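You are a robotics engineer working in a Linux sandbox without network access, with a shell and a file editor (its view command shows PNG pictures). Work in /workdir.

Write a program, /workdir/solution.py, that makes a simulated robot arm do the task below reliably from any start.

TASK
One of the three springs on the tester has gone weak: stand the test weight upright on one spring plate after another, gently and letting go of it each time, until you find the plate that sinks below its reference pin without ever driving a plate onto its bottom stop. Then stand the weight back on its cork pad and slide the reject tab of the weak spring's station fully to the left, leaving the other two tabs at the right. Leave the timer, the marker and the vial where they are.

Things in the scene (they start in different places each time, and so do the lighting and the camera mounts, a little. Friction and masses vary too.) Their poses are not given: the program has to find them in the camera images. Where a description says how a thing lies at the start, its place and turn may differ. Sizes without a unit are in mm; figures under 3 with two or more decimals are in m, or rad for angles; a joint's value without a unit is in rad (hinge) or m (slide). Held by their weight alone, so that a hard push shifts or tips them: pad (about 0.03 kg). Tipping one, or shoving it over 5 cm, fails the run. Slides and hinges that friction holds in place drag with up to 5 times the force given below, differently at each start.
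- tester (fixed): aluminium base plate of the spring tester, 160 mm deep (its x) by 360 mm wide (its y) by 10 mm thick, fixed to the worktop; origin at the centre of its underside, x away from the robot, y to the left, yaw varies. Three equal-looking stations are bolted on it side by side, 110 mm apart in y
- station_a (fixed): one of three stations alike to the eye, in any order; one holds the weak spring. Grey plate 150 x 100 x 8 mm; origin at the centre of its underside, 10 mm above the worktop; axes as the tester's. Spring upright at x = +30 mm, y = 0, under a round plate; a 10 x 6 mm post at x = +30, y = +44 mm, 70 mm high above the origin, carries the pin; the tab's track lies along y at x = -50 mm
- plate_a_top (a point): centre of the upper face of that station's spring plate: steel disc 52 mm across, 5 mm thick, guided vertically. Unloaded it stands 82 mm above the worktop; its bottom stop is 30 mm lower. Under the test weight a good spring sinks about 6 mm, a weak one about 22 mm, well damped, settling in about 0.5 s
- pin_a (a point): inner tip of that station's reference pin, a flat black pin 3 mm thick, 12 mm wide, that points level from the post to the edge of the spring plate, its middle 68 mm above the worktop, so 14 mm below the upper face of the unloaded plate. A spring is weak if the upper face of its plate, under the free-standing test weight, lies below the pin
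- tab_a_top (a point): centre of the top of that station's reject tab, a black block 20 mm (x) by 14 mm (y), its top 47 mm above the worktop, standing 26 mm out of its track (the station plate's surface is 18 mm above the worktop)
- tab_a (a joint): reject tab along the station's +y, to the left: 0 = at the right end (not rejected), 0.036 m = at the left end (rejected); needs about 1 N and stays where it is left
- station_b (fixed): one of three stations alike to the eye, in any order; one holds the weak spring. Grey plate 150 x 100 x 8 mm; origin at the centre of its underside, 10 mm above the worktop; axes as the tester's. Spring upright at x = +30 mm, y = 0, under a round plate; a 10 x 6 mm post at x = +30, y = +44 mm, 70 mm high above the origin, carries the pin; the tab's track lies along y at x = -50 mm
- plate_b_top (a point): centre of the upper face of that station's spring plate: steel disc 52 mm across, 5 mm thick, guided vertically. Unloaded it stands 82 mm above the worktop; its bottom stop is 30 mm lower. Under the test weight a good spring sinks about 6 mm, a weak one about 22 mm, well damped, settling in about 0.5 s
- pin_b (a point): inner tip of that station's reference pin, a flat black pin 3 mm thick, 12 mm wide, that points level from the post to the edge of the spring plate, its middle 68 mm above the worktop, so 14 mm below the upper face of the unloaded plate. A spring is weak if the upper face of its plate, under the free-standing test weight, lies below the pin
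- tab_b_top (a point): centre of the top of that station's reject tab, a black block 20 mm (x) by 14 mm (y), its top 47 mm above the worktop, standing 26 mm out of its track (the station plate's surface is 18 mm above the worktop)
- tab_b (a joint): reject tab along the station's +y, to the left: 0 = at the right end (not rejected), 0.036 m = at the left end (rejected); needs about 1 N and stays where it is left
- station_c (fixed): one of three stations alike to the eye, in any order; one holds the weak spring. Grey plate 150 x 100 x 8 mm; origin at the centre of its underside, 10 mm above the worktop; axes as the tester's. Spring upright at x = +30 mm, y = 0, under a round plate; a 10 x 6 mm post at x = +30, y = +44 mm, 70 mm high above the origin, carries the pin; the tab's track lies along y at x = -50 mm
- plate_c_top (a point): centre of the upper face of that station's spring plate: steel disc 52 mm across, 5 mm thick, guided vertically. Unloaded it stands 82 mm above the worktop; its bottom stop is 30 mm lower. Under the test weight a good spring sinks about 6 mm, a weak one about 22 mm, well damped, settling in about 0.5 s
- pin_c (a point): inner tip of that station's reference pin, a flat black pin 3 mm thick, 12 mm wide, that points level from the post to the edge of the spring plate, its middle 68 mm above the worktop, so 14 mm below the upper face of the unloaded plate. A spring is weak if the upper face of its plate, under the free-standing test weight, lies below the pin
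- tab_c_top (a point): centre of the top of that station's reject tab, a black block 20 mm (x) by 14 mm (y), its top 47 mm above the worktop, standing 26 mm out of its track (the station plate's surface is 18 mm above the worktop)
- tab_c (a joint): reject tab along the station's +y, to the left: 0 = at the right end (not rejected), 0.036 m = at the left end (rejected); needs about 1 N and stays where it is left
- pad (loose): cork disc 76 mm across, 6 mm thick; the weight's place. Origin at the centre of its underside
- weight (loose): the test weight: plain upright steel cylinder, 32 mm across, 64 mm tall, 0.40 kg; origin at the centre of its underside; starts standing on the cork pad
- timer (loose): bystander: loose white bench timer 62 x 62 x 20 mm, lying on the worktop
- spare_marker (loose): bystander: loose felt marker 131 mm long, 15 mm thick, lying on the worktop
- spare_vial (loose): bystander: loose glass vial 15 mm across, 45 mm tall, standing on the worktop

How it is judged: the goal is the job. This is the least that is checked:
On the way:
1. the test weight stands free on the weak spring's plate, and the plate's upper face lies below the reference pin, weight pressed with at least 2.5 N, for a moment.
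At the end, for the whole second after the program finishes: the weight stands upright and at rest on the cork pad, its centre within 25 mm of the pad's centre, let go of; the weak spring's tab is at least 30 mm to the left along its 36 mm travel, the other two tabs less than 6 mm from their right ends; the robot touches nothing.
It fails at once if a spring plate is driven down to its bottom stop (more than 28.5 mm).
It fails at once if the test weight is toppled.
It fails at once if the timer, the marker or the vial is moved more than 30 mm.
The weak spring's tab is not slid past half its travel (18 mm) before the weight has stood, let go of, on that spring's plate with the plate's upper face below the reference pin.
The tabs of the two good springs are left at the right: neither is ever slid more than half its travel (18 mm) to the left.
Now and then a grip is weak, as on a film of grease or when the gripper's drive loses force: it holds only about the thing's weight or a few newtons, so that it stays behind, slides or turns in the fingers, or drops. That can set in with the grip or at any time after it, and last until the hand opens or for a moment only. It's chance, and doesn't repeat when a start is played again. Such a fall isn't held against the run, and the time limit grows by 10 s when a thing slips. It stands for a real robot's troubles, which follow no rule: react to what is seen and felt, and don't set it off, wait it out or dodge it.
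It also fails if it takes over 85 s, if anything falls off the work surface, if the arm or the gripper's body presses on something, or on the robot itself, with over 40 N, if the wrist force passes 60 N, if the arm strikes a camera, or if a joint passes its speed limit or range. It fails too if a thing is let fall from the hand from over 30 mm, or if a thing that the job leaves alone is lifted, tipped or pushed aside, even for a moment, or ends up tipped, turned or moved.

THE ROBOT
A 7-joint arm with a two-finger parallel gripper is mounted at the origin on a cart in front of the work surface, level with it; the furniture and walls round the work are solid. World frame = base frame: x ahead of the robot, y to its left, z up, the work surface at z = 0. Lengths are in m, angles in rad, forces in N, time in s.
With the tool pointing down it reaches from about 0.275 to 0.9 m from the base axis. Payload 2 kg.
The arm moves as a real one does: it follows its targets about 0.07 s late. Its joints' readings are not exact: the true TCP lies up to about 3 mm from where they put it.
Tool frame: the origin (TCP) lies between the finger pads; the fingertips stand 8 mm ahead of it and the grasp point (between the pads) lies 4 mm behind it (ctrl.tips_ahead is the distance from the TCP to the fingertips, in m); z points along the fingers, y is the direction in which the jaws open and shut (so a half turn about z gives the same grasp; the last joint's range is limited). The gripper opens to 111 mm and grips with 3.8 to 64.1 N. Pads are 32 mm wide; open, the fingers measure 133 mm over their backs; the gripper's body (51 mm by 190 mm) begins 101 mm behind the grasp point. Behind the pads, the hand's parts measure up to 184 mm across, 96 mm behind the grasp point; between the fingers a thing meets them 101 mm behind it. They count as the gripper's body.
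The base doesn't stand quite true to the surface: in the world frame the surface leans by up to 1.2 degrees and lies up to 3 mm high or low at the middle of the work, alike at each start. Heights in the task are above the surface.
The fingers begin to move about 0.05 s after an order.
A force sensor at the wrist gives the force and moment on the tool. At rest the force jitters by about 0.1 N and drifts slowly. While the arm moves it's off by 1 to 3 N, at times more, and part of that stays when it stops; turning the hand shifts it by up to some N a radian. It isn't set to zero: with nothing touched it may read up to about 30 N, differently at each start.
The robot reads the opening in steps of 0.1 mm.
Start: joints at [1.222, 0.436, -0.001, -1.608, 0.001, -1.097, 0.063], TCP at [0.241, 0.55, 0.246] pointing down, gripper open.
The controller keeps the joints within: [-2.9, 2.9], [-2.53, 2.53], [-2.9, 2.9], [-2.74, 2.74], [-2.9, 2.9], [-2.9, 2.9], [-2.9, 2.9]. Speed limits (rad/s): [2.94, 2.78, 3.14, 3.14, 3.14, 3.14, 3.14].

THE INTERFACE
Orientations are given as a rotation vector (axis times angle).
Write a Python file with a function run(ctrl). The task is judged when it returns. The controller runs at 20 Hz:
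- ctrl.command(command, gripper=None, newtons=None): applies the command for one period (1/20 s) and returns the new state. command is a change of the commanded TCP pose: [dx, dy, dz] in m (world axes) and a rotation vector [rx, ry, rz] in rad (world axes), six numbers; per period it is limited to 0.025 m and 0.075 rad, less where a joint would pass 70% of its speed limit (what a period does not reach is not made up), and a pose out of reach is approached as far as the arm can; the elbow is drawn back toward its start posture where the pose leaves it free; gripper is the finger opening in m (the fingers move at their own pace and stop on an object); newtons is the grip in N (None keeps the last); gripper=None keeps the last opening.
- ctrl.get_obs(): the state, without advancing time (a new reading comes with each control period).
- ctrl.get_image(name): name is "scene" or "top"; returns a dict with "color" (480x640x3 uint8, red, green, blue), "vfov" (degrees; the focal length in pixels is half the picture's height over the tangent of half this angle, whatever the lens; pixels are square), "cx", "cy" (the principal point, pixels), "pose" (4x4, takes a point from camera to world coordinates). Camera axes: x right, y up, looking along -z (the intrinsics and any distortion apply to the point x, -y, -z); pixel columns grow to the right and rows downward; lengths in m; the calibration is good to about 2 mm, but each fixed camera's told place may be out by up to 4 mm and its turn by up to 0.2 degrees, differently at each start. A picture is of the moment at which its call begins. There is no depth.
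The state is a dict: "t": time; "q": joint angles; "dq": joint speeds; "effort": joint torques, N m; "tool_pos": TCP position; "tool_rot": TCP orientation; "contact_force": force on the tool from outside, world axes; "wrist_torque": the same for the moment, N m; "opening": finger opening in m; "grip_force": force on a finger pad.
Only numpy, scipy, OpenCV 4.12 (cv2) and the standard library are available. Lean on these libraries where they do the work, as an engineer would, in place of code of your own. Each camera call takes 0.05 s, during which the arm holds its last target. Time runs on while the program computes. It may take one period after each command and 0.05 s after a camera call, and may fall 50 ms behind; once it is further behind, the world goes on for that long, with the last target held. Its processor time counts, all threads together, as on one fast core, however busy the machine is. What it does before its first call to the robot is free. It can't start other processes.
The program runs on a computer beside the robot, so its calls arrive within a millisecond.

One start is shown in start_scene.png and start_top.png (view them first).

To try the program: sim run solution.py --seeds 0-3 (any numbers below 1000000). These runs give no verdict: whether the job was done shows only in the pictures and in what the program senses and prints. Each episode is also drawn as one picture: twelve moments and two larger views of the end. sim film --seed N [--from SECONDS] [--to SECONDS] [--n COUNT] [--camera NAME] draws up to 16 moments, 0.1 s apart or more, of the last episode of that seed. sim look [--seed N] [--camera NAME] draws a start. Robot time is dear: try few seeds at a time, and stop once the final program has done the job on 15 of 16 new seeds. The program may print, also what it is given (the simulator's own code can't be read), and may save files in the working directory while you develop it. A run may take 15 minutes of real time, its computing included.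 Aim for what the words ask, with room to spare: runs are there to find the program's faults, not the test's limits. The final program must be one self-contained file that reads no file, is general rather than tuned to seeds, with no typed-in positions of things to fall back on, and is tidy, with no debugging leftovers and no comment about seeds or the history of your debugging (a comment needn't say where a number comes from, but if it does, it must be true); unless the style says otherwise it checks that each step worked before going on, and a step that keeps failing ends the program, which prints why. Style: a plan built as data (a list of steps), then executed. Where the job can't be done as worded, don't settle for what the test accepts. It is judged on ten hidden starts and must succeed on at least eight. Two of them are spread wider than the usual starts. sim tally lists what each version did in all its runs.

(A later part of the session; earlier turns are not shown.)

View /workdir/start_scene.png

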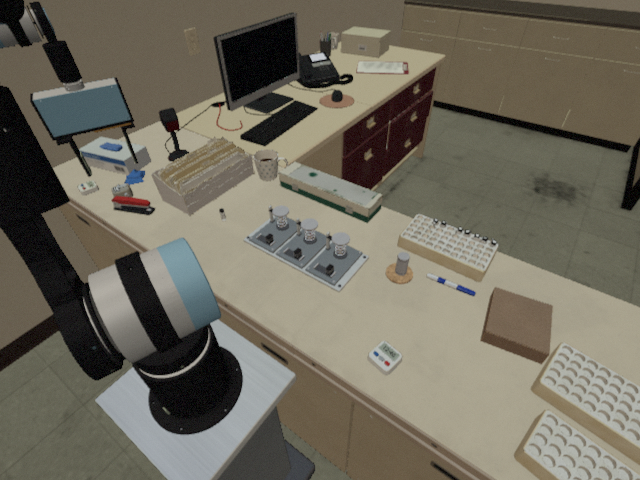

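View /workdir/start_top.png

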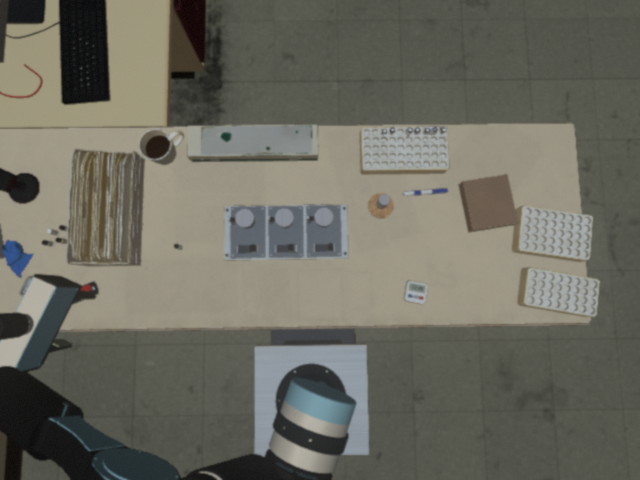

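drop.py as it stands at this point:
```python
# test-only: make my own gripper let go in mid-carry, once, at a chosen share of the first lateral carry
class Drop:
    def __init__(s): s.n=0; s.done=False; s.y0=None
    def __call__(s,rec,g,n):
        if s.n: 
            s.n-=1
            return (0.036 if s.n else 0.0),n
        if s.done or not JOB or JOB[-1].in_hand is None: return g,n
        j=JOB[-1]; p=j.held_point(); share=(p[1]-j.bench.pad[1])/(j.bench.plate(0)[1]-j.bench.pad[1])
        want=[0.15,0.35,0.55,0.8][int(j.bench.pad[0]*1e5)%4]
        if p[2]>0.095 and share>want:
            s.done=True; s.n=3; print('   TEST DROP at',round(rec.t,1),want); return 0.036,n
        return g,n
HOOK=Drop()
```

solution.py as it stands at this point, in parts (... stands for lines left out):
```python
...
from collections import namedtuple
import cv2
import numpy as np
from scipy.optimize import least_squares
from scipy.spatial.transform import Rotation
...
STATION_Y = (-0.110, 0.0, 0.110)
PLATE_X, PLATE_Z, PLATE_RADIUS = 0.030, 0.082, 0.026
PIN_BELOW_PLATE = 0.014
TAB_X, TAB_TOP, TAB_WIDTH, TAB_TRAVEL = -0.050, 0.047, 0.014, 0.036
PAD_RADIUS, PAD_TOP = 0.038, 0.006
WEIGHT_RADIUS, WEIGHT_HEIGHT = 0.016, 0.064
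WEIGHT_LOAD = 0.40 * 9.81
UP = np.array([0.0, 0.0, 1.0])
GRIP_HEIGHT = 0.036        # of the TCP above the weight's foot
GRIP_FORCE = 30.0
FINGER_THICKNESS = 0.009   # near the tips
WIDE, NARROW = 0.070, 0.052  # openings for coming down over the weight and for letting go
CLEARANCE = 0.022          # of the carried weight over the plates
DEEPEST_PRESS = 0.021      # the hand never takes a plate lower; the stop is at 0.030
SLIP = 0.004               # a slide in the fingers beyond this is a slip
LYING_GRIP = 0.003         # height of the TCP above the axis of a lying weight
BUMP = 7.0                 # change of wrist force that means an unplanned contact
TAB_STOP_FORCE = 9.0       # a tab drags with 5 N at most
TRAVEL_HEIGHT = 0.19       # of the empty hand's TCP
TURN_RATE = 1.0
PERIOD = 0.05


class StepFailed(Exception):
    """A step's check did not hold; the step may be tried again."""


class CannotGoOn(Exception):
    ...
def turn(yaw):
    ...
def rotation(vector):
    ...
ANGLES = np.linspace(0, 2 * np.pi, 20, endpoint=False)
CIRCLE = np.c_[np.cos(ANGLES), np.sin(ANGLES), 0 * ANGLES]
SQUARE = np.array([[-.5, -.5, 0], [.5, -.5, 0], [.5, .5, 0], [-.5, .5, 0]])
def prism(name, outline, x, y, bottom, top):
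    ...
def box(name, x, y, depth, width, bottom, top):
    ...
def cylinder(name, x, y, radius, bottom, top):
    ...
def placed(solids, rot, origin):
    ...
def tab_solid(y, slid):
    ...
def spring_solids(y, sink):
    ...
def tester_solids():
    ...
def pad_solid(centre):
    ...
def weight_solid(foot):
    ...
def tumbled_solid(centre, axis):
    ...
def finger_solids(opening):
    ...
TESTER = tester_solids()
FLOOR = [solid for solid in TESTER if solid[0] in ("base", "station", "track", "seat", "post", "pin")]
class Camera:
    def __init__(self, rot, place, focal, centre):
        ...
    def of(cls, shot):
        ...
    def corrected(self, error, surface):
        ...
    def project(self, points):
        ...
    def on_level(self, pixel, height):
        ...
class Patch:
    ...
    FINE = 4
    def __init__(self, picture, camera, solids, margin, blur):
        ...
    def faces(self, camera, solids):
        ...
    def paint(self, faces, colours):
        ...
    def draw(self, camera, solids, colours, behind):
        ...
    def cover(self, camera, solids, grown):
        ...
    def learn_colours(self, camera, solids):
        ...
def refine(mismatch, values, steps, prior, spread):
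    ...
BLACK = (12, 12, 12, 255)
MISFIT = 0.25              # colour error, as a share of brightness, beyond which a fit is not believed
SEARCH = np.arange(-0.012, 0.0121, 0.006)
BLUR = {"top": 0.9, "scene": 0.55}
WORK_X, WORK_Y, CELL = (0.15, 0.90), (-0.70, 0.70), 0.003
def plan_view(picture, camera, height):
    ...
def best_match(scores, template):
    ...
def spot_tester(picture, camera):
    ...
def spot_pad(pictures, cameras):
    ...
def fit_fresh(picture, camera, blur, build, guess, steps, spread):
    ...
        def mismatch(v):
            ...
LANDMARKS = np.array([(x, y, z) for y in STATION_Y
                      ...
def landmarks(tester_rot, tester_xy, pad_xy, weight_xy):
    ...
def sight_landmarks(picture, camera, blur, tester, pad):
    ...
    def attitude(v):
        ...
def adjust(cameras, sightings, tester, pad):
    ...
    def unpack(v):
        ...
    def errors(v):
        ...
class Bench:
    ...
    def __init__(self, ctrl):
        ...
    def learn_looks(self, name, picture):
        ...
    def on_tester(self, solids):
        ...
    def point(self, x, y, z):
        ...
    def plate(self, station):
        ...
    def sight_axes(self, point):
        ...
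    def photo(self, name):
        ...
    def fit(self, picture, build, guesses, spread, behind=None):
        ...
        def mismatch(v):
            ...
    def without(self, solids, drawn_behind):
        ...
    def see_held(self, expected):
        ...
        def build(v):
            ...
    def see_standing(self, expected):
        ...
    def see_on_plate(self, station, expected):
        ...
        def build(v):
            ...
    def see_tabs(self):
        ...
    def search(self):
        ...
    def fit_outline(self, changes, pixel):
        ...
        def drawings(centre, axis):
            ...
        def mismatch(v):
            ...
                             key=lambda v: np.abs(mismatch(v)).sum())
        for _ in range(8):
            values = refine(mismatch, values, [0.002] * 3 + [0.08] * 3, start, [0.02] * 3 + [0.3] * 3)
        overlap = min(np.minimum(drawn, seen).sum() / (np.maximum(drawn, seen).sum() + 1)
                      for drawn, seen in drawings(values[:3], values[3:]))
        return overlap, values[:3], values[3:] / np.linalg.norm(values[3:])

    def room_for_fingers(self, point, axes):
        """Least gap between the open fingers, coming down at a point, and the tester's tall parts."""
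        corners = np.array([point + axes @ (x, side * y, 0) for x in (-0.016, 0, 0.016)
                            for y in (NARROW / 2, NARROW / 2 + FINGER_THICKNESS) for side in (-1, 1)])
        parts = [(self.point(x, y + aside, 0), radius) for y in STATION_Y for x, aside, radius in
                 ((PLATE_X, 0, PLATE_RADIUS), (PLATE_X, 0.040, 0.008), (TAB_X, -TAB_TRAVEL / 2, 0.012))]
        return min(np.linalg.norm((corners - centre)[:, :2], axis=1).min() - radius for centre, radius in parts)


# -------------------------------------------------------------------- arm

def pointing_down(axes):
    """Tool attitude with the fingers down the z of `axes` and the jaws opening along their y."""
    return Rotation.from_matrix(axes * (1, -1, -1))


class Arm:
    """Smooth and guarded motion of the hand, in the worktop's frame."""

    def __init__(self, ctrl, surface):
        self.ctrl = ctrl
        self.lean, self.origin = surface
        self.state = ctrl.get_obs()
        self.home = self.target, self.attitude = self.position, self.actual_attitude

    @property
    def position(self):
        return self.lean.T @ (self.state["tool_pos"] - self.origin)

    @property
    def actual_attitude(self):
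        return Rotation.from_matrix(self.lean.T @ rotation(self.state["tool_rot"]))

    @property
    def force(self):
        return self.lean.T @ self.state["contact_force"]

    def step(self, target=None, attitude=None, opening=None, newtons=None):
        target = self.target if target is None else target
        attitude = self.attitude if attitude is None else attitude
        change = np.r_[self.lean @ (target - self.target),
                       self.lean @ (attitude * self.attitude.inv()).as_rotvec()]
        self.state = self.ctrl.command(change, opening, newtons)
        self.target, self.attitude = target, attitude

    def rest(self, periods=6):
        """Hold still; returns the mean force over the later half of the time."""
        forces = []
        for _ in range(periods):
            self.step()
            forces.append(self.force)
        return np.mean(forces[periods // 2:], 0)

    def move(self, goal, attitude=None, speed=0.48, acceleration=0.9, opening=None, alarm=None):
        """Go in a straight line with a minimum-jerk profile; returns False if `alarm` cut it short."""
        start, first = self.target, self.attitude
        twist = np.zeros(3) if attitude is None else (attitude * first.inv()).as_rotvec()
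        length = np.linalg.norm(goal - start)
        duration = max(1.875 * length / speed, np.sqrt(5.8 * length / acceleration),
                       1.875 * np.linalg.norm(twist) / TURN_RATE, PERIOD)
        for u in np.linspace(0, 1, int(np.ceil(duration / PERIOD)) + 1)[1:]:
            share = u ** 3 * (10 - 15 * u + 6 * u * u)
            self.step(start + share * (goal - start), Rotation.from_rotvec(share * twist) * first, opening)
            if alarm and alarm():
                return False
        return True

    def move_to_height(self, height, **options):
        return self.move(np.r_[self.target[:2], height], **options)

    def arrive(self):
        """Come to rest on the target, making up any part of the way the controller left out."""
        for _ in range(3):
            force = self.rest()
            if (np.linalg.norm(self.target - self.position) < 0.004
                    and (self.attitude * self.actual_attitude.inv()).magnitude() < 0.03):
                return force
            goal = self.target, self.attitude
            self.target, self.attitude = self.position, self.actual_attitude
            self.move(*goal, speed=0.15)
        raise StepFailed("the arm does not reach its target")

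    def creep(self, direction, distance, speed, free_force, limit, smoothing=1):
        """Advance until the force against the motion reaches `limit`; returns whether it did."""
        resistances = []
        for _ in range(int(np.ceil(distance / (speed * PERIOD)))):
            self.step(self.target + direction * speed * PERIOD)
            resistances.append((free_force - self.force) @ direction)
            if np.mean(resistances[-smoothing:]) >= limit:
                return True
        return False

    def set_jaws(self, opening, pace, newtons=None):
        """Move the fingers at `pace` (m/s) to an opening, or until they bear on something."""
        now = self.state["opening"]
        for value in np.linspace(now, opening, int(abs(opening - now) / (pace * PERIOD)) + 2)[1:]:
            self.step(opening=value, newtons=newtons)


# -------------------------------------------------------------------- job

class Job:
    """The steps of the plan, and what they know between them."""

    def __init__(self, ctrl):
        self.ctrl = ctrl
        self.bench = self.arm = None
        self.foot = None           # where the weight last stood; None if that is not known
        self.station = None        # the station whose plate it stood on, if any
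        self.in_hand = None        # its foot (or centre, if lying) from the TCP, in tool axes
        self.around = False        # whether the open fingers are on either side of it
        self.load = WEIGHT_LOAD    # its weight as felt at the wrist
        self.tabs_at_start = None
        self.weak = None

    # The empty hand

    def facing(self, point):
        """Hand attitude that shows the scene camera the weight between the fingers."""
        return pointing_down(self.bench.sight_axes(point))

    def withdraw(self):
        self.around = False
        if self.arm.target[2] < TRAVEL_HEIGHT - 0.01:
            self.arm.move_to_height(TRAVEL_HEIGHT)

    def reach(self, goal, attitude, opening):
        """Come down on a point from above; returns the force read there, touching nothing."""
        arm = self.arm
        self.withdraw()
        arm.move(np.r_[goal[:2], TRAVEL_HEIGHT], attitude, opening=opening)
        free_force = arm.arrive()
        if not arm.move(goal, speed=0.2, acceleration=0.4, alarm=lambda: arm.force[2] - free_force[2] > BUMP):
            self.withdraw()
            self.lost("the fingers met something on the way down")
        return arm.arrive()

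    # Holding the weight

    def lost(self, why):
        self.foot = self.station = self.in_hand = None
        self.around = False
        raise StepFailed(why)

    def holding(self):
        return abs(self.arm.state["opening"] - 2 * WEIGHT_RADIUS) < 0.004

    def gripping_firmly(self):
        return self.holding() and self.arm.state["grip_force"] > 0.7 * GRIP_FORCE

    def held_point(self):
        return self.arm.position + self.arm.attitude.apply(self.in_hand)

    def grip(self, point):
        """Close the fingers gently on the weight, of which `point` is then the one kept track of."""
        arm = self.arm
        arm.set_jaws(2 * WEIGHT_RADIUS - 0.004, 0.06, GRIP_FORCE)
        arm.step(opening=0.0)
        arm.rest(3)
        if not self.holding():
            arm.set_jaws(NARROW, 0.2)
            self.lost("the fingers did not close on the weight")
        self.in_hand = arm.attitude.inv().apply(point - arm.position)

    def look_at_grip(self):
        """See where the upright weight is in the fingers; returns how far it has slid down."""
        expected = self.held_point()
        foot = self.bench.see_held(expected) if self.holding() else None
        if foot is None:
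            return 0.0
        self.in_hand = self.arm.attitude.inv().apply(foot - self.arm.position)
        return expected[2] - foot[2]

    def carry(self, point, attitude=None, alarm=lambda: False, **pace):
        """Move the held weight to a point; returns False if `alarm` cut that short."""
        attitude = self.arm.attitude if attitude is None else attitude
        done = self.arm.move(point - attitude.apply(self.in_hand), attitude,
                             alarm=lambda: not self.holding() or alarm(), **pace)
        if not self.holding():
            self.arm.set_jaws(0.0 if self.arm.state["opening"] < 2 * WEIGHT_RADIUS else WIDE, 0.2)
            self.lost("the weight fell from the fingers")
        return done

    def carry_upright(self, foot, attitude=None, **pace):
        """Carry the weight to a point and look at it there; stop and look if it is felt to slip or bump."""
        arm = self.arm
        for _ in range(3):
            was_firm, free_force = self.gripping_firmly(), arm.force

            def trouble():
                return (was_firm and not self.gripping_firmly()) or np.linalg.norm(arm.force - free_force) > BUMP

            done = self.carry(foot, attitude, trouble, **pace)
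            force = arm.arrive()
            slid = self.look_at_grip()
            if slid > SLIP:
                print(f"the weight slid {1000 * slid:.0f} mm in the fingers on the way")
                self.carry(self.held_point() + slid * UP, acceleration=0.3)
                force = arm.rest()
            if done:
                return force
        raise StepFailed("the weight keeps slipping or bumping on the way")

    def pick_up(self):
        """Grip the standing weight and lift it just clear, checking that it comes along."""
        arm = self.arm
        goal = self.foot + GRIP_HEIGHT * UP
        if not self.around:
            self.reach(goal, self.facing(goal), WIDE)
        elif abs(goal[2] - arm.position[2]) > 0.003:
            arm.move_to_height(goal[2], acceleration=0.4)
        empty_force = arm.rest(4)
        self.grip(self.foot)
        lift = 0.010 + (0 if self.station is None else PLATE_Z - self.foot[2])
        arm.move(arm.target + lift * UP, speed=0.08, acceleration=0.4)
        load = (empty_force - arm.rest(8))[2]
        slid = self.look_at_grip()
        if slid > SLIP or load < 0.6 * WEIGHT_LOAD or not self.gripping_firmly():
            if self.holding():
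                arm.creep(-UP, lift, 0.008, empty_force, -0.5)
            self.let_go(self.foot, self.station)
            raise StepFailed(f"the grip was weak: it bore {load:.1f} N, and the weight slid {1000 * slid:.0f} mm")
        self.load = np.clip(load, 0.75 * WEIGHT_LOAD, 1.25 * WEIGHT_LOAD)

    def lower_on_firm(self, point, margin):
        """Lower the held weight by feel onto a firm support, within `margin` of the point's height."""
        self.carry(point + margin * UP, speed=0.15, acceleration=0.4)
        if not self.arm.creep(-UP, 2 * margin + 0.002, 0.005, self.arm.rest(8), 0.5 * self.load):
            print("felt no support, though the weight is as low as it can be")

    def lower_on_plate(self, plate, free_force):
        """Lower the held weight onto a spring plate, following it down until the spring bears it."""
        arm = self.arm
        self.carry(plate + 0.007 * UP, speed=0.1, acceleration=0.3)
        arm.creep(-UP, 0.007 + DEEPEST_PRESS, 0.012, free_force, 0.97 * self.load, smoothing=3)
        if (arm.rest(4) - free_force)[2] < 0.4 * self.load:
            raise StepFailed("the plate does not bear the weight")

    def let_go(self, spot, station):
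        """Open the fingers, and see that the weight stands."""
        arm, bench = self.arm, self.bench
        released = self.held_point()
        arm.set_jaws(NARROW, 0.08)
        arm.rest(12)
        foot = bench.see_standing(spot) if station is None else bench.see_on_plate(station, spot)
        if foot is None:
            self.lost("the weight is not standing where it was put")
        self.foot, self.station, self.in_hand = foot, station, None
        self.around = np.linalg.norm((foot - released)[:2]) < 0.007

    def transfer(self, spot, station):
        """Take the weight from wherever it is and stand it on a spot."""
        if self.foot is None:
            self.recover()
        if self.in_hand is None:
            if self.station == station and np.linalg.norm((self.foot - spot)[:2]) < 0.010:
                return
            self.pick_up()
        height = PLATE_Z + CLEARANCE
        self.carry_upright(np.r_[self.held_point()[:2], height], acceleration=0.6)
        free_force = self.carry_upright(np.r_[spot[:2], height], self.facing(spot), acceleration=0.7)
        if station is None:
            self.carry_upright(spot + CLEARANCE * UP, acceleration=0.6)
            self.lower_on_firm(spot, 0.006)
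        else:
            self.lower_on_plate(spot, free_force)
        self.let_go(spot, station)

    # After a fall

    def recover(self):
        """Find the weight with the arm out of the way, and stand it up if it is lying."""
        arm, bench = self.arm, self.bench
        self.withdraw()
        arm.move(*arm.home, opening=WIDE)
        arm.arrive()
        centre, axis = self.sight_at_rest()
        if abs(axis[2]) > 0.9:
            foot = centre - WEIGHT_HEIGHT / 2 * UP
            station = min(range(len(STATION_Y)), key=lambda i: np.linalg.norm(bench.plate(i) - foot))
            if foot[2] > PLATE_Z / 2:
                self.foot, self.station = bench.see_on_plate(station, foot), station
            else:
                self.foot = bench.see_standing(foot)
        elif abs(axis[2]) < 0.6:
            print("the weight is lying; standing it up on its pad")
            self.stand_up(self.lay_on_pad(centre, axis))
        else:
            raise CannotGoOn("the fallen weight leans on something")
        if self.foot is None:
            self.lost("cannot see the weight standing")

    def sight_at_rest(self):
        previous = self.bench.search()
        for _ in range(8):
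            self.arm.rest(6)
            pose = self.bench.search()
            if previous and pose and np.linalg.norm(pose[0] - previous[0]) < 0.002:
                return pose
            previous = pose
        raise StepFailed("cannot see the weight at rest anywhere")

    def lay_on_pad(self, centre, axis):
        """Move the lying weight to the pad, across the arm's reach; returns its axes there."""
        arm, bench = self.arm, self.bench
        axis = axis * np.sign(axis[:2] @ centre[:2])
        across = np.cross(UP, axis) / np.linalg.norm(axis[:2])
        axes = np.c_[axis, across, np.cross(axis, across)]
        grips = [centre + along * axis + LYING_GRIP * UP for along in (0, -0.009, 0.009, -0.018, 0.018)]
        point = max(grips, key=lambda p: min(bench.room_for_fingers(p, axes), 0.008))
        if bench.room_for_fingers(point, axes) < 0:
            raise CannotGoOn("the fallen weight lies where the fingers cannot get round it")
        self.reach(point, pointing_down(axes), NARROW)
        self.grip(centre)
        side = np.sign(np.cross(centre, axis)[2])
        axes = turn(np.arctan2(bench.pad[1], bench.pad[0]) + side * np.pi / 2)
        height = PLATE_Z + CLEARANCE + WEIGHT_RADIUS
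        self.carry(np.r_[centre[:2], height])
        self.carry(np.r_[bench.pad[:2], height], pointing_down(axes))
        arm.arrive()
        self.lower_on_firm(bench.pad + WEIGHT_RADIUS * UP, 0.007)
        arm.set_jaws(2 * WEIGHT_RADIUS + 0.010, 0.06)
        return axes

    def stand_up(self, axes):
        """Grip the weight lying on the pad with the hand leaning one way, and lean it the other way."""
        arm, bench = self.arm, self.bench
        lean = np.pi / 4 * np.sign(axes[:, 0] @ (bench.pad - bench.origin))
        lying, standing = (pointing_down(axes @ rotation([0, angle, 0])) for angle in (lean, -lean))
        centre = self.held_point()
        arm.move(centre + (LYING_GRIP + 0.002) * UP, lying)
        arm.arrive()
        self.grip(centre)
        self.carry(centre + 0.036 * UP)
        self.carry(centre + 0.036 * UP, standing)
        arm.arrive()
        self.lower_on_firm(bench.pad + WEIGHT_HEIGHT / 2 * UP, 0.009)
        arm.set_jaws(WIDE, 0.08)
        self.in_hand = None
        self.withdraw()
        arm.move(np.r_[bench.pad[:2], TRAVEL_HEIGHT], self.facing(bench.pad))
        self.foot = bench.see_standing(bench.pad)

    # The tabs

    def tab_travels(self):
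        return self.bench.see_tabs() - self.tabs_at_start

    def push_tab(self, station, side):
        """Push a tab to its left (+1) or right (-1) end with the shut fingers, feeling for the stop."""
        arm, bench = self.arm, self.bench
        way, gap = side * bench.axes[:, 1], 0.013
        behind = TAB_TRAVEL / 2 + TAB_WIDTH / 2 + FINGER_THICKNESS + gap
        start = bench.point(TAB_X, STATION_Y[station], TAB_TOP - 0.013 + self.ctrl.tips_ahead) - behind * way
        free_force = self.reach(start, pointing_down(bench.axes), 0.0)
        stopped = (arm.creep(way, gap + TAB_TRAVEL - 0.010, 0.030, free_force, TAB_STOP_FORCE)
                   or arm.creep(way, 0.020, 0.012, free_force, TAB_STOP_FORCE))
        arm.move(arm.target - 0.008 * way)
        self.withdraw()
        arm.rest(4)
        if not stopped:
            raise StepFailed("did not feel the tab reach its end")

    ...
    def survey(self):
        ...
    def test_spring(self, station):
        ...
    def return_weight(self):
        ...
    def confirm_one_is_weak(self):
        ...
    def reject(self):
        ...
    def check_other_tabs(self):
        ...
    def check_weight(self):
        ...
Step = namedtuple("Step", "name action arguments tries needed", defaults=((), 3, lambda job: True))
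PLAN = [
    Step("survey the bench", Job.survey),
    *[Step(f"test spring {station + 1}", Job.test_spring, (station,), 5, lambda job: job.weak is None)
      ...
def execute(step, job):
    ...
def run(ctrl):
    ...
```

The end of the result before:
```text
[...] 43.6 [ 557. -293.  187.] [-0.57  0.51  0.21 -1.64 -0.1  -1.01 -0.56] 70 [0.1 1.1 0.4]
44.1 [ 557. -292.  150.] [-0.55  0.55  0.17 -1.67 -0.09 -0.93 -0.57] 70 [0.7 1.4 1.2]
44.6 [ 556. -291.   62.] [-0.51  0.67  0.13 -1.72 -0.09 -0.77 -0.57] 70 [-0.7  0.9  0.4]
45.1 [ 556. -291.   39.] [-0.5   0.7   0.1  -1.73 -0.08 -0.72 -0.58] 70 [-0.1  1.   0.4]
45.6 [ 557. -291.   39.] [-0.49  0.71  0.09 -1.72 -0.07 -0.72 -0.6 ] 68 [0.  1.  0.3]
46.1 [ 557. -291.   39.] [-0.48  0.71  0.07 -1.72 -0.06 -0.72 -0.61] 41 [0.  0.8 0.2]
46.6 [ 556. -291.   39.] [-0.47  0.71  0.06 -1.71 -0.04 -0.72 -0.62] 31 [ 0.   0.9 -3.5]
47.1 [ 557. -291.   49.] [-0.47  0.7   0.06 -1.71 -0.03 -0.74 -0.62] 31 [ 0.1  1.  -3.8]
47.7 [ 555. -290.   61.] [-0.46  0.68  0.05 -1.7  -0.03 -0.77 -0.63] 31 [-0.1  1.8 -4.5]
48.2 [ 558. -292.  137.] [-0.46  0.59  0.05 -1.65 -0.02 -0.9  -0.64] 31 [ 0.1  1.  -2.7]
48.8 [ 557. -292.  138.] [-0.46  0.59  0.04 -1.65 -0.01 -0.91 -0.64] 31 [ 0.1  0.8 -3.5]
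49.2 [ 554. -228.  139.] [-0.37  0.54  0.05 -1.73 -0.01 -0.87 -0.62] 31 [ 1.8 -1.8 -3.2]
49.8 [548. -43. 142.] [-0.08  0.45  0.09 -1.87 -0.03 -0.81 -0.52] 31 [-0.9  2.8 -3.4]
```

```bash
cd /workdir; python3 - <<'E'
s=open('solution.py').read()
def rep(a,b):
    global s
    assert s.count(a)==1,(s.count(a),a)
    s=s.replace(a,b)
def between(a,b,new):
    global s
    i=s.index(a); j=s.index(b,i); s=s[:i]+new+s[j:]
between("    def room_for_fingers","# -------------------------------------------------------------------- arm",'''    def room_from_tester(self, points):
        """Least level gap between the points and the tester's plates, pins and tabs."""
        parts = [(self.point(x, y + aside, 0), radius) for y in STATION_Y for x, aside, radius in
                 ((PLATE_X, 0, PLATE_RADIUS), (PLATE_X, 0.040, 0.008), (TAB_X, -TAB_TRAVEL / 2, 0.012))]
        return min(np.linalg.norm((points - centre)[:, :2], axis=1).min() - radius for centre, radius in parts)

    def room_from_clutter(self, points):
        """Least level gap between the points and whatever does not look like bare worktop."""
        view = plan_view(self.backdrop["top"], self.cameras["top"], 0.01)
        clutter = (np.abs(view - 1).max(2) > 0.13).astype(np.uint8)
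        clutter = cv2.morphologyEx(clutter, cv2.MORPH_CLOSE, np.ones((7, 7)))
        room = CELL * (cv2.distanceTransform(1 - clutter, cv2.DIST_L2, 3)
                       - cv2.distanceTransform(clutter, cv2.DIST_L2, 3))
        cells = np.rint((points[:, :2] - (WORK_X[0], WORK_Y[0])) / CELL).astype(int)
        return room[tuple(cells.clip(0, np.array(room.shape) - 1).T)].min()


''')
between("    def reach(self","    # Holding the weight",'''    def reach(self, goal, attitude, opening, among_clutter=False):
        """Come down on a point from above; returns False, with the hand up again, if it met something."""
        arm = self.arm
        self.withdraw()
        arm.move(np.r_[goal[:2], TRAVEL_HEIGHT], attitude, opening=opening)
        free_force = arm.arrive()
        by_feel = max(CLUTTER_HEIGHT - goal[2], 0) if among_clutter else 0
        clear = (arm.move(goal + by_feel * UP, speed=0.25, acceleration=0.5,
                          alarm=lambda: arm.force[2] - free_force[2] > BUMP)
                 and not arm.creep(-UP, by_feel, 0.018, free_force, 0.6 * BUMP))
        if not clear:
            self.withdraw()
        return clear

''')
rep('''            self.reach(goal, self.facing(goal), WIDE)
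''','''            strayed = self.station is None and np.linalg.norm(self.foot - self.bench.pad) > PAD_RADIUS
            if not self.reach(goal, self.facing(goal), NARROW if strayed else WIDE, strayed):
                self.lost("the fingers met something on the way down")
            arm.arrive()
''')
between("    def carry_upright","    def pick_up",'''    def carry_upright(self, foot, attitude=None, **pace):
        """Carry the weight to a point and look at it there, making up for any slide in the fingers.

        Returns the force at the wrist with the weight hanging free.
        """
        arm = self.arm
        for _ in range(3):
            free_force = arm.force
            done = self.carry(foot, attitude, lambda: np.linalg.norm(arm.force - free_force) > BUMP, **pace)
            if not done:
                print("the weight bumped into something")
                self.carry(self.held_point() + CLEARANCE * UP)
            force = arm.arrive()
            slid = self.look_at_grip()
            if slid > SLIP:
                print(f"the weight slid {1000 * slid:.0f} mm in the fingers")
                self.carry(self.held_point() + slid * UP, acceleration=0.3)
                force = arm.rest()
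            if done:
                return force
        raise CannotGoOn("the weight keeps bumping into something")

''')
between("    def transfer(self","    # After a fall",'''    def set_down(self, spot, station, free_force):
        """Stand the weight on the spot below it."""
        if station is None:
            self.carry_upright(spot + CLEARANCE * UP, acceleration=0.6)
            self.lower_on_firm(spot, 0.006)
        else:
            self.lower_on_plate(np.r_[spot[:2], PLATE_Z], free_force)
        self.let_go(spot, station)

    def transfer(self, spot, station):
        """Take the weight from wherever it is and stand it on a spot."""
        if self.foot is None:
            self.recover()
        height = PLATE_Z + CLEARANCE
        if self.in_hand is None:
            if self.station == station and np.linalg.norm((self.foot - spot)[:2]) < 0.010:
                return
            self.pick_up()
            free_force = self.carry_upright(np.r_[self.held_point()[:2], height], acceleration=0.6)
            if not self.gripping_firmly():
                self.set_down(self.foot, self.station, free_force)
                raise StepFailed("the grip weakened on the way up")
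        else:
            self.carry_upright(np.r_[self.held_point()[:2], height], acceleration=0.6)
        free_force = self.carry_upright(np.r_[spot[:2], height], self.facing(spot), acceleration=0.7)
        self.set_down(spot, station, free_force)

''')
between("    def lay_on_pad","    # The tabs",'''    def grip_lying(self, centre, axis):
        """Grip the lying weight from above, at the point along it that leaves the fingers most room."""
        bench = self.bench
        axis = axis * np.sign(axis @ turn(np.pi / 4) @ np.r_[centre[:2], 0])    # spares the last joint
        across = np.cross(UP, axis) / np.linalg.norm(axis[:2])
        axes = np.c_[axis, across, np.cross(axis, across)]
        opening = 2 * WEIGHT_RADIUS + 0.014
        fingers = np.array([axes @ (x, side * y, 0) for x in (-0.016, 0, 0.016) for side in (-1, 1)
                            for y in (opening / 2, opening / 2 + FINGER_THICKNESS)])
        points = [centre + along * axis + LYING_GRIP * UP for along in (0, -0.011, 0.011, -0.022, 0.022)]
        points = [p for p in points if bench.room_from_tester(p + fingers) > 0]
        points.sort(key=lambda p: -min(bench.room_from_clutter(p + fingers), 0.006))
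        if not any(self.reach(point, pointing_down(axes), opening, True) for point in points[:3]):
            raise CannotGoOn("the fallen weight lies where the fingers cannot get round it")
        self.grip(centre)

    def lay_on_pad(self):
        """Lay the held weight on the pad, across the arm's reach; returns its axes there."""
        arm, pad = self.arm, self.bench.pad
        axes = turn(np.arctan2(pad[1], pad[0]) + np.pi / 2)
        height = PLATE_Z + CLEARANCE + WEIGHT_RADIUS
        self.carry(np.r_[self.held_point()[:2], height])
        self.carry(np.r_[pad[:2], height], pointing_down(axes))
        self.lower_on_firm(pad + WEIGHT_RADIUS * UP, 0.007)
        arm.set_jaws(2 * WEIGHT_RADIUS + 0.010, 0.06)
        return axes

    def stand_up(self, axes):
        """Grip the weight lying on the pad with the hand leaning one way, and lean it the other way."""
        arm, bench = self.arm, self.bench
        lean = np.pi / 4 * np.sign(axes[:, 0] @ (bench.pad - bench.origin))
        lying, standing = (pointing_down(axes @ rotation([0, angle, 0])) for angle in (lean, -lean))
        centre = self.held_point()
        arm.move(centre + 0.012 * UP, lying)
        arm.creep(-UP, 0.010, 0.008, arm.arrive(), 2.0)    # until the fingertips touch the pad
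        arm.move(arm.target + 0.002 * UP)
        self.grip(centre)
        self.carry(centre + 0.036 * UP)
        self.carry(centre + 0.036 * UP, standing)
        self.lower_on_firm(bench.pad + WEIGHT_HEIGHT / 2 * UP, 0.010)
        arm.set_jaws(WIDE, 0.08)
        self.in_hand = None
        self.withdraw()
        arm.move(np.r_[bench.pad[:2], TRAVEL_HEIGHT], self.facing(bench.pad))
        self.foot = bench.see_standing(bench.pad)

''')
rep('''            self.stand_up(self.lay_on_pad(centre, axis))
''','''            self.grip_lying(np.r_[centre[:2], max(centre[2], WEIGHT_RADIUS)], axis)
            self.stand_up(self.lay_on_pad())
''')
rep('''        free_force = self.reach(start, pointing_down(bench.axes), 0.0)
''','''        if not self.reach(start, pointing_down(bench.axes), 0.0):
            raise StepFailed("the fingers met something beside the tab")
        free_force = arm.arrive()
''')
rep("TURN_RATE = 1.0\n","CLUTTER_HEIGHT = 0.070     # below this the TCP comes down by feel on a weight that has strayed\nTURN_RATE = 1.3\n")
open('solution.py','w').write(s)
E
sed -i 's/\[0.15,0.35,0.55,0.8\]/[0.1,0.35,0.7,0.9]/' drop.py
cat solution.py devtail.py drop.py > dev.py; sim run dev.py --seeds 13,15-19 | grep -v -e see_held -e 'blob.* 0.0$' -e drawn
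```

```text
seed 13: ran (30.06 s, 0.81 s of it while the program computed)
  peaks (forces smoothed over 0.04 s; joint_speed as a share of its limit): {'wrist_N': 25.43, 'joint_speed': 0.4}
  printed:
       TEST DROP at 9.8 0.35
    test spring 1, try 1: the weight fell from the fingers
          blob [372.8 168.8] 0.85
       13.8 search (array([ 629.6, -162. ,   14.7]), array([38.7, 92.2,  2. ]))
          blob [372.8 168.8] 0.85
       14.5 search (array([ 629.6, -161.9,   14.7]), array([39. , 92.1,  1.1]))
    the weight is lying; standing it up on its pad
    stopped at 'test spring 1': the fallen weight lies where the fingers cannot get round it
    d/r_1799214355340994942.pkl
seed 15: stopped at 85.00 s: out of time (85.0 s, 0.8 s of it while the program computed)
  peaks (forces smoothed over 0.04 s; joint_speed as a share of its limit): {'wrist_N': 11.51, 'joint_speed': 0.48}
  printed:
       TEST DROP at 10.5 0.35
    test spring 1, try 1: the weight fell from the fingers
          blob [338.2 213.1] 0.85
       14.4 search (array([515.3, -60.3,  13.9]), array([16.8, 98.6, -1. ]))
          blob [338.2 213.1] 0.85
       15.1 search (array([515.4, -60.3,  13.8]), array([16.6, 98.6, -0.4]))
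    the weight is lying; standing it up on its pad
       40.2 see_standing [1.4 1.7] 0.04
       51.0 see_on_plate [0.8 1.3 6.3] 0.06
       release: felt [ 0.8  0.5 -7.9] seen [ 0.8  1.3 -6.3] load 4.03
    station 1 from the right: the plate sinks 6 mm
       57.7 see_on_plate [0.  0.2 5.8] 0.06
       release: felt [ 0.3  0.4 -6.8] seen [ 0.   0.2 -5.8] load 4.05
    station 2 from the right: the plate sinks 6 mm
       65.6 see_on_plate [ 1.   1.3 22.5] 0.07
       release: felt [  0.3   0.4 -20.7] seen [  1.    1.3 -22.5] load 4.16
    station 3 from the right: the plate sinks 22 mm
       76.3 see_standing [-1.1  1.2] 0.04
       release: felt [ 0.2  0.4 -1.8] seen [-1.1  1.2  0. ] load 4.33
    d/r_1799214440832376336.pkl
seed 16: stopped at 34.73 s: the program stopped with an error, or used up its computing time (34.73 s, 6.67 s of it while the program computed)
  peaks (forces smoothed over 0.04 s; joint_speed as a share of its limit): {'wrist_N': 5.18, 'joint_speed': 0.38}
  printed:
    Traceback (most recent call last):
      File "/workdir/dev.py", line 1028, in run
        pickle.dump((REC.log,REC.shots,TILES),open(n,'wb'))
        ~~~~~~~~~~~^^^^^^^^^^^^^^^^^^^^^^^^^^^^^^^^^^^^^^^^
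    OSError: [Errno 27] File too large
       TEST DROP at 10.2 0.7
    test spring 1, try 1: the weight fell from the fingers
          blob [328.  196.5] 0.42
       14.1 search None
          blob [328.  196.5] 0.41
       14.6 search None
          blob [328.  196.4] 0.41
       15.1 search None
          blob [328.  196.5] 0.41
       15.7 search None
          blob [328.  196.5] 0.41
       16.3 search None
          blob [328.  196.4] 0.41
       16.9 search None
          blob [328.  196.4] 0.41
       17.5 search None
          blob [328.  196.5] 0.41
       18.1 search None
          blob [328.  196.5] 0.41
       18.7 search None
    test spring 1, try 2: cannot see the weight at rest anywhere
          blob [327.9 196.5] 0.41
       19.4 search None
          blob [328.  196.5] 0.41
       19.9 search None
          blob [327.9 196.5] 0.41
       20.5 search None
          blob [328.  196.4] 0.42
       21.1 search None
          blob [328.  196.5] 0.41
       21.7 search None
          blob [328.  196.4] 0.41
       22.3 search None
          blob [328.  196.4] 0.41
       22.9 search None
          blob [328.  196.5] 0.42
       23.5 search None
          blob [328.  196.4] 0.41
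       24.1 search None
    test spring 1, try 3: cannot see the weight at rest anywhere
          blob [328.  196.4] 0.41
       24.7 search None
          blob [328.  196.4] 0.41
       25.3 search None
          blob [328.  196.4] 0.41
       25.8 search None
          blob [328.  196.4] 0.41
       26.4 search None
          blob [327.9 196.5] 0.41
       27.0 search None
          blob [328.  196.4] 0.41
       27.6 search None
          blob [328.  196.5] 0.41
       28.2 search None
          blob [328.  196.5] 0.41
       28.7 search None
          blob [328.  196.4] 0.41
       29.3 search None
    test spring 1, try 4: cannot see the weight at rest anywhere
          blob [327.8 196.5] 0.41
       30.0 search None
          blob [328.  196.4] 0.41
       30.5 search None
          blob [327.9 196.5] 0.41
       31.1 search None
          blob [328.  196.4] 0.41
       31.7 search None
          blob [328.1 196.4] 0.41
       32.3 search None
          blob [328.  196.4] 0.41
       32.9 search None
          blob [328.  196.4] 0.41
       33.5 search None
          blob [328.  196.4] 0.41
       34.0 search None
          blob [327.9 196.6] 0.41
       34.6 search None
    test spring 1, try 5: cannot see the weight at rest anywhere
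    stopped at 'test spring 1': it failed 5 times
    d/r_1799214414055393272.pkl
seed 17: stopped at 85.00 s: out of time (85.0 s, 1.05 s of it while the program computed)
  peaks (forces smoothed over 0.04 s; joint_speed as a share of its limit): {'wrist_N': 5.53, 'joint_speed': 0.53}
  printed:
       TEST DROP at 10.8 0.7
    test spring 1, try 1: the weight fell from the fingers
          blob [387.2 224.3] 0.85
       14.9 search (array([ 465.1, -201.6,   13.7]), array([61.5, 78.4,  8.7]))
          blob [387.2 224.2] 0.85
       15.6 search (array([ 464.8, -201.6,   14.2]), array([60.6, 78.9,  9.9]))
    the weight is lying; standing it up on its pad
       42.3 see_standing [-5.1 -0.5] 0.05
       52.7 see_on_plate [1.5 1.1 6.7] 0.05
       release: felt [ 0.2  0.4 -6.3] seen [ 1.5  1.1 -6.7] load 3.84
    station 1 from the right: the plate sinks 7 mm
       59.6 see_on_plate [0.5 1.  6.5] 0.05
       release: felt [ 0.3  0.4 -7.4] seen [ 0.5  1.  -6.5] load 4.02
    station 2 from the right: the plate sinks 7 mm
       67.5 see_on_plate [ 0.4  1.5 22.3] 0.05
       release: felt [  0.3   0.4 -20.7] seen [  0.4   1.5 -22.3] load 4.01
    station 3 from the right: the plate sinks 22 mm
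       78.3 see_standing [-2.2  0.9] 0.05
       release: felt [ 0.2  0.4 -4.3] seen [-2.2  0.9  0. ] load 4.07
    d/r_1799214425325210850.pkl
seed 18: ran (105.99 s, 1.29 s of it while the program computed)
  peaks (forces smoothed over 0.04 s; joint_speed as a share of its limit): {'wrist_N': 11.91, 'joint_speed': 0.7}
  printed:
       TEST DROP at 9.5 0.1
    test spring 1, try 1: the weight fell from the fingers
          blob [375.6 218.7] 0.77
       13.8 search (array([ 499.5, -165.2,   20.8]), array([17.2, 93.5, 31.1]))
          blob [375.6 218.7] 0.78
       14.4 search (array([ 499.4, -165.2,   20.9]), array([18.1, 94. , 28.9]))
    the weight is lying; standing it up on its pad
    test spring 1, try 2: the weight fell from the fingers
          blob [409.1 224.3] 0.84
          blob [ 25.7 298.7] 0.16
          blob [ 18.8 321.9] 0.12
       36.7 search (array([ 481.7, -261.3,   20.4]), array([43.3, 89.3, 12.5]))
          blob [409.  224.3] 0.84
          blob [ 19.9 298.4] 0.2
          blob [  3.5 308.5] 0.12
       37.3 search (array([ 482.4, -261.3,   19.2]), array([40.8, 89.7, 17.1]))
    the weight is lying; standing it up on its pad
       61.8 see_standing [-2.1 -2.5] 0.03
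       71.7 see_on_plate [-0.3 -1.4  6.1] 0.04
       release: felt [-1.1 -1.6 -7.9] seen [-0.3 -1.4 -6.1] load 4.22
    station 1 from the right: the plate sinks 6 mm
       78.4 see_on_plate [-0.8 -1.7  6.2] 0.04
       release: felt [-1.1 -1.6 -8.5] seen [-0.8 -1.7 -6.2] load 4.0
    station 2 from the right: the plate sinks 6 mm
       86.6 see_on_plate [-0.9 -1.6 22.2] 0.05
       release: felt [ -1.2  -1.5 -22.4] seen [ -0.9  -1.6 -22.2] load 3.85
    station 3 from the right: the plate sinks 22 mm
       96.0 see_standing [-2.4 -1.9] 0.03
       release: felt [-1.2 -1.6 -1.5] seen [-2.4 -1.9  0. ] load 3.99
    tabs, from the right station on (mm): [-0. -0. 33.]
       104.5 see_standing [-2.3 -1.9] 0.03
    done: station 3 from the right is rejected
    d/r_1799214489725550102.pkl
seed 19: ran (73.28 s, 0.68 s of it while the program computed)
  peaks (forces smoothed over 0.04 s; joint_speed as a share of its limit): {'wrist_N': 11.71, 'joint_speed': 0.54}
  printed:
       TEST DROP at 10.1 0.1
    test spring 1, try 1: the weight fell from the fingers
          blob [407.9 234.5] 0.81
       14.7 search (array([ 451.4, -273.3,   13.3]), array([42.9, 89.9,  8.2]))
          blob [407.9 234.5] 0.81
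       15.3 search (array([ 451.3, -273.3,   13.5]), array([40.7, 90.3, 13.8]))
    the weight is lying; standing it up on its pad
       41.4 see_standing [-3.6  1. ] 0.05
       53.1 see_on_plate [ 1.2  1.9 23. ] 0.06
       release: felt [ -0.    0.4 -20.8] seen [  1.2   1.9 -23. ] load 4.02
    station 1 from the right: the plate sinks 23 mm
       63.7 see_standing [-1.7  0.8] 0.05
       release: felt [ 0.2  0.4 -3.6] seen [-1.7  0.8  0. ] load 4.05
    tabs, from the right station on (mm): [33.  0. -0.]
       71.8 see_standing [-1.7  0.8] 0.05
    done: station 1 from the right is rejected
    d/r_1799214495065550753.pkl
6 run
```

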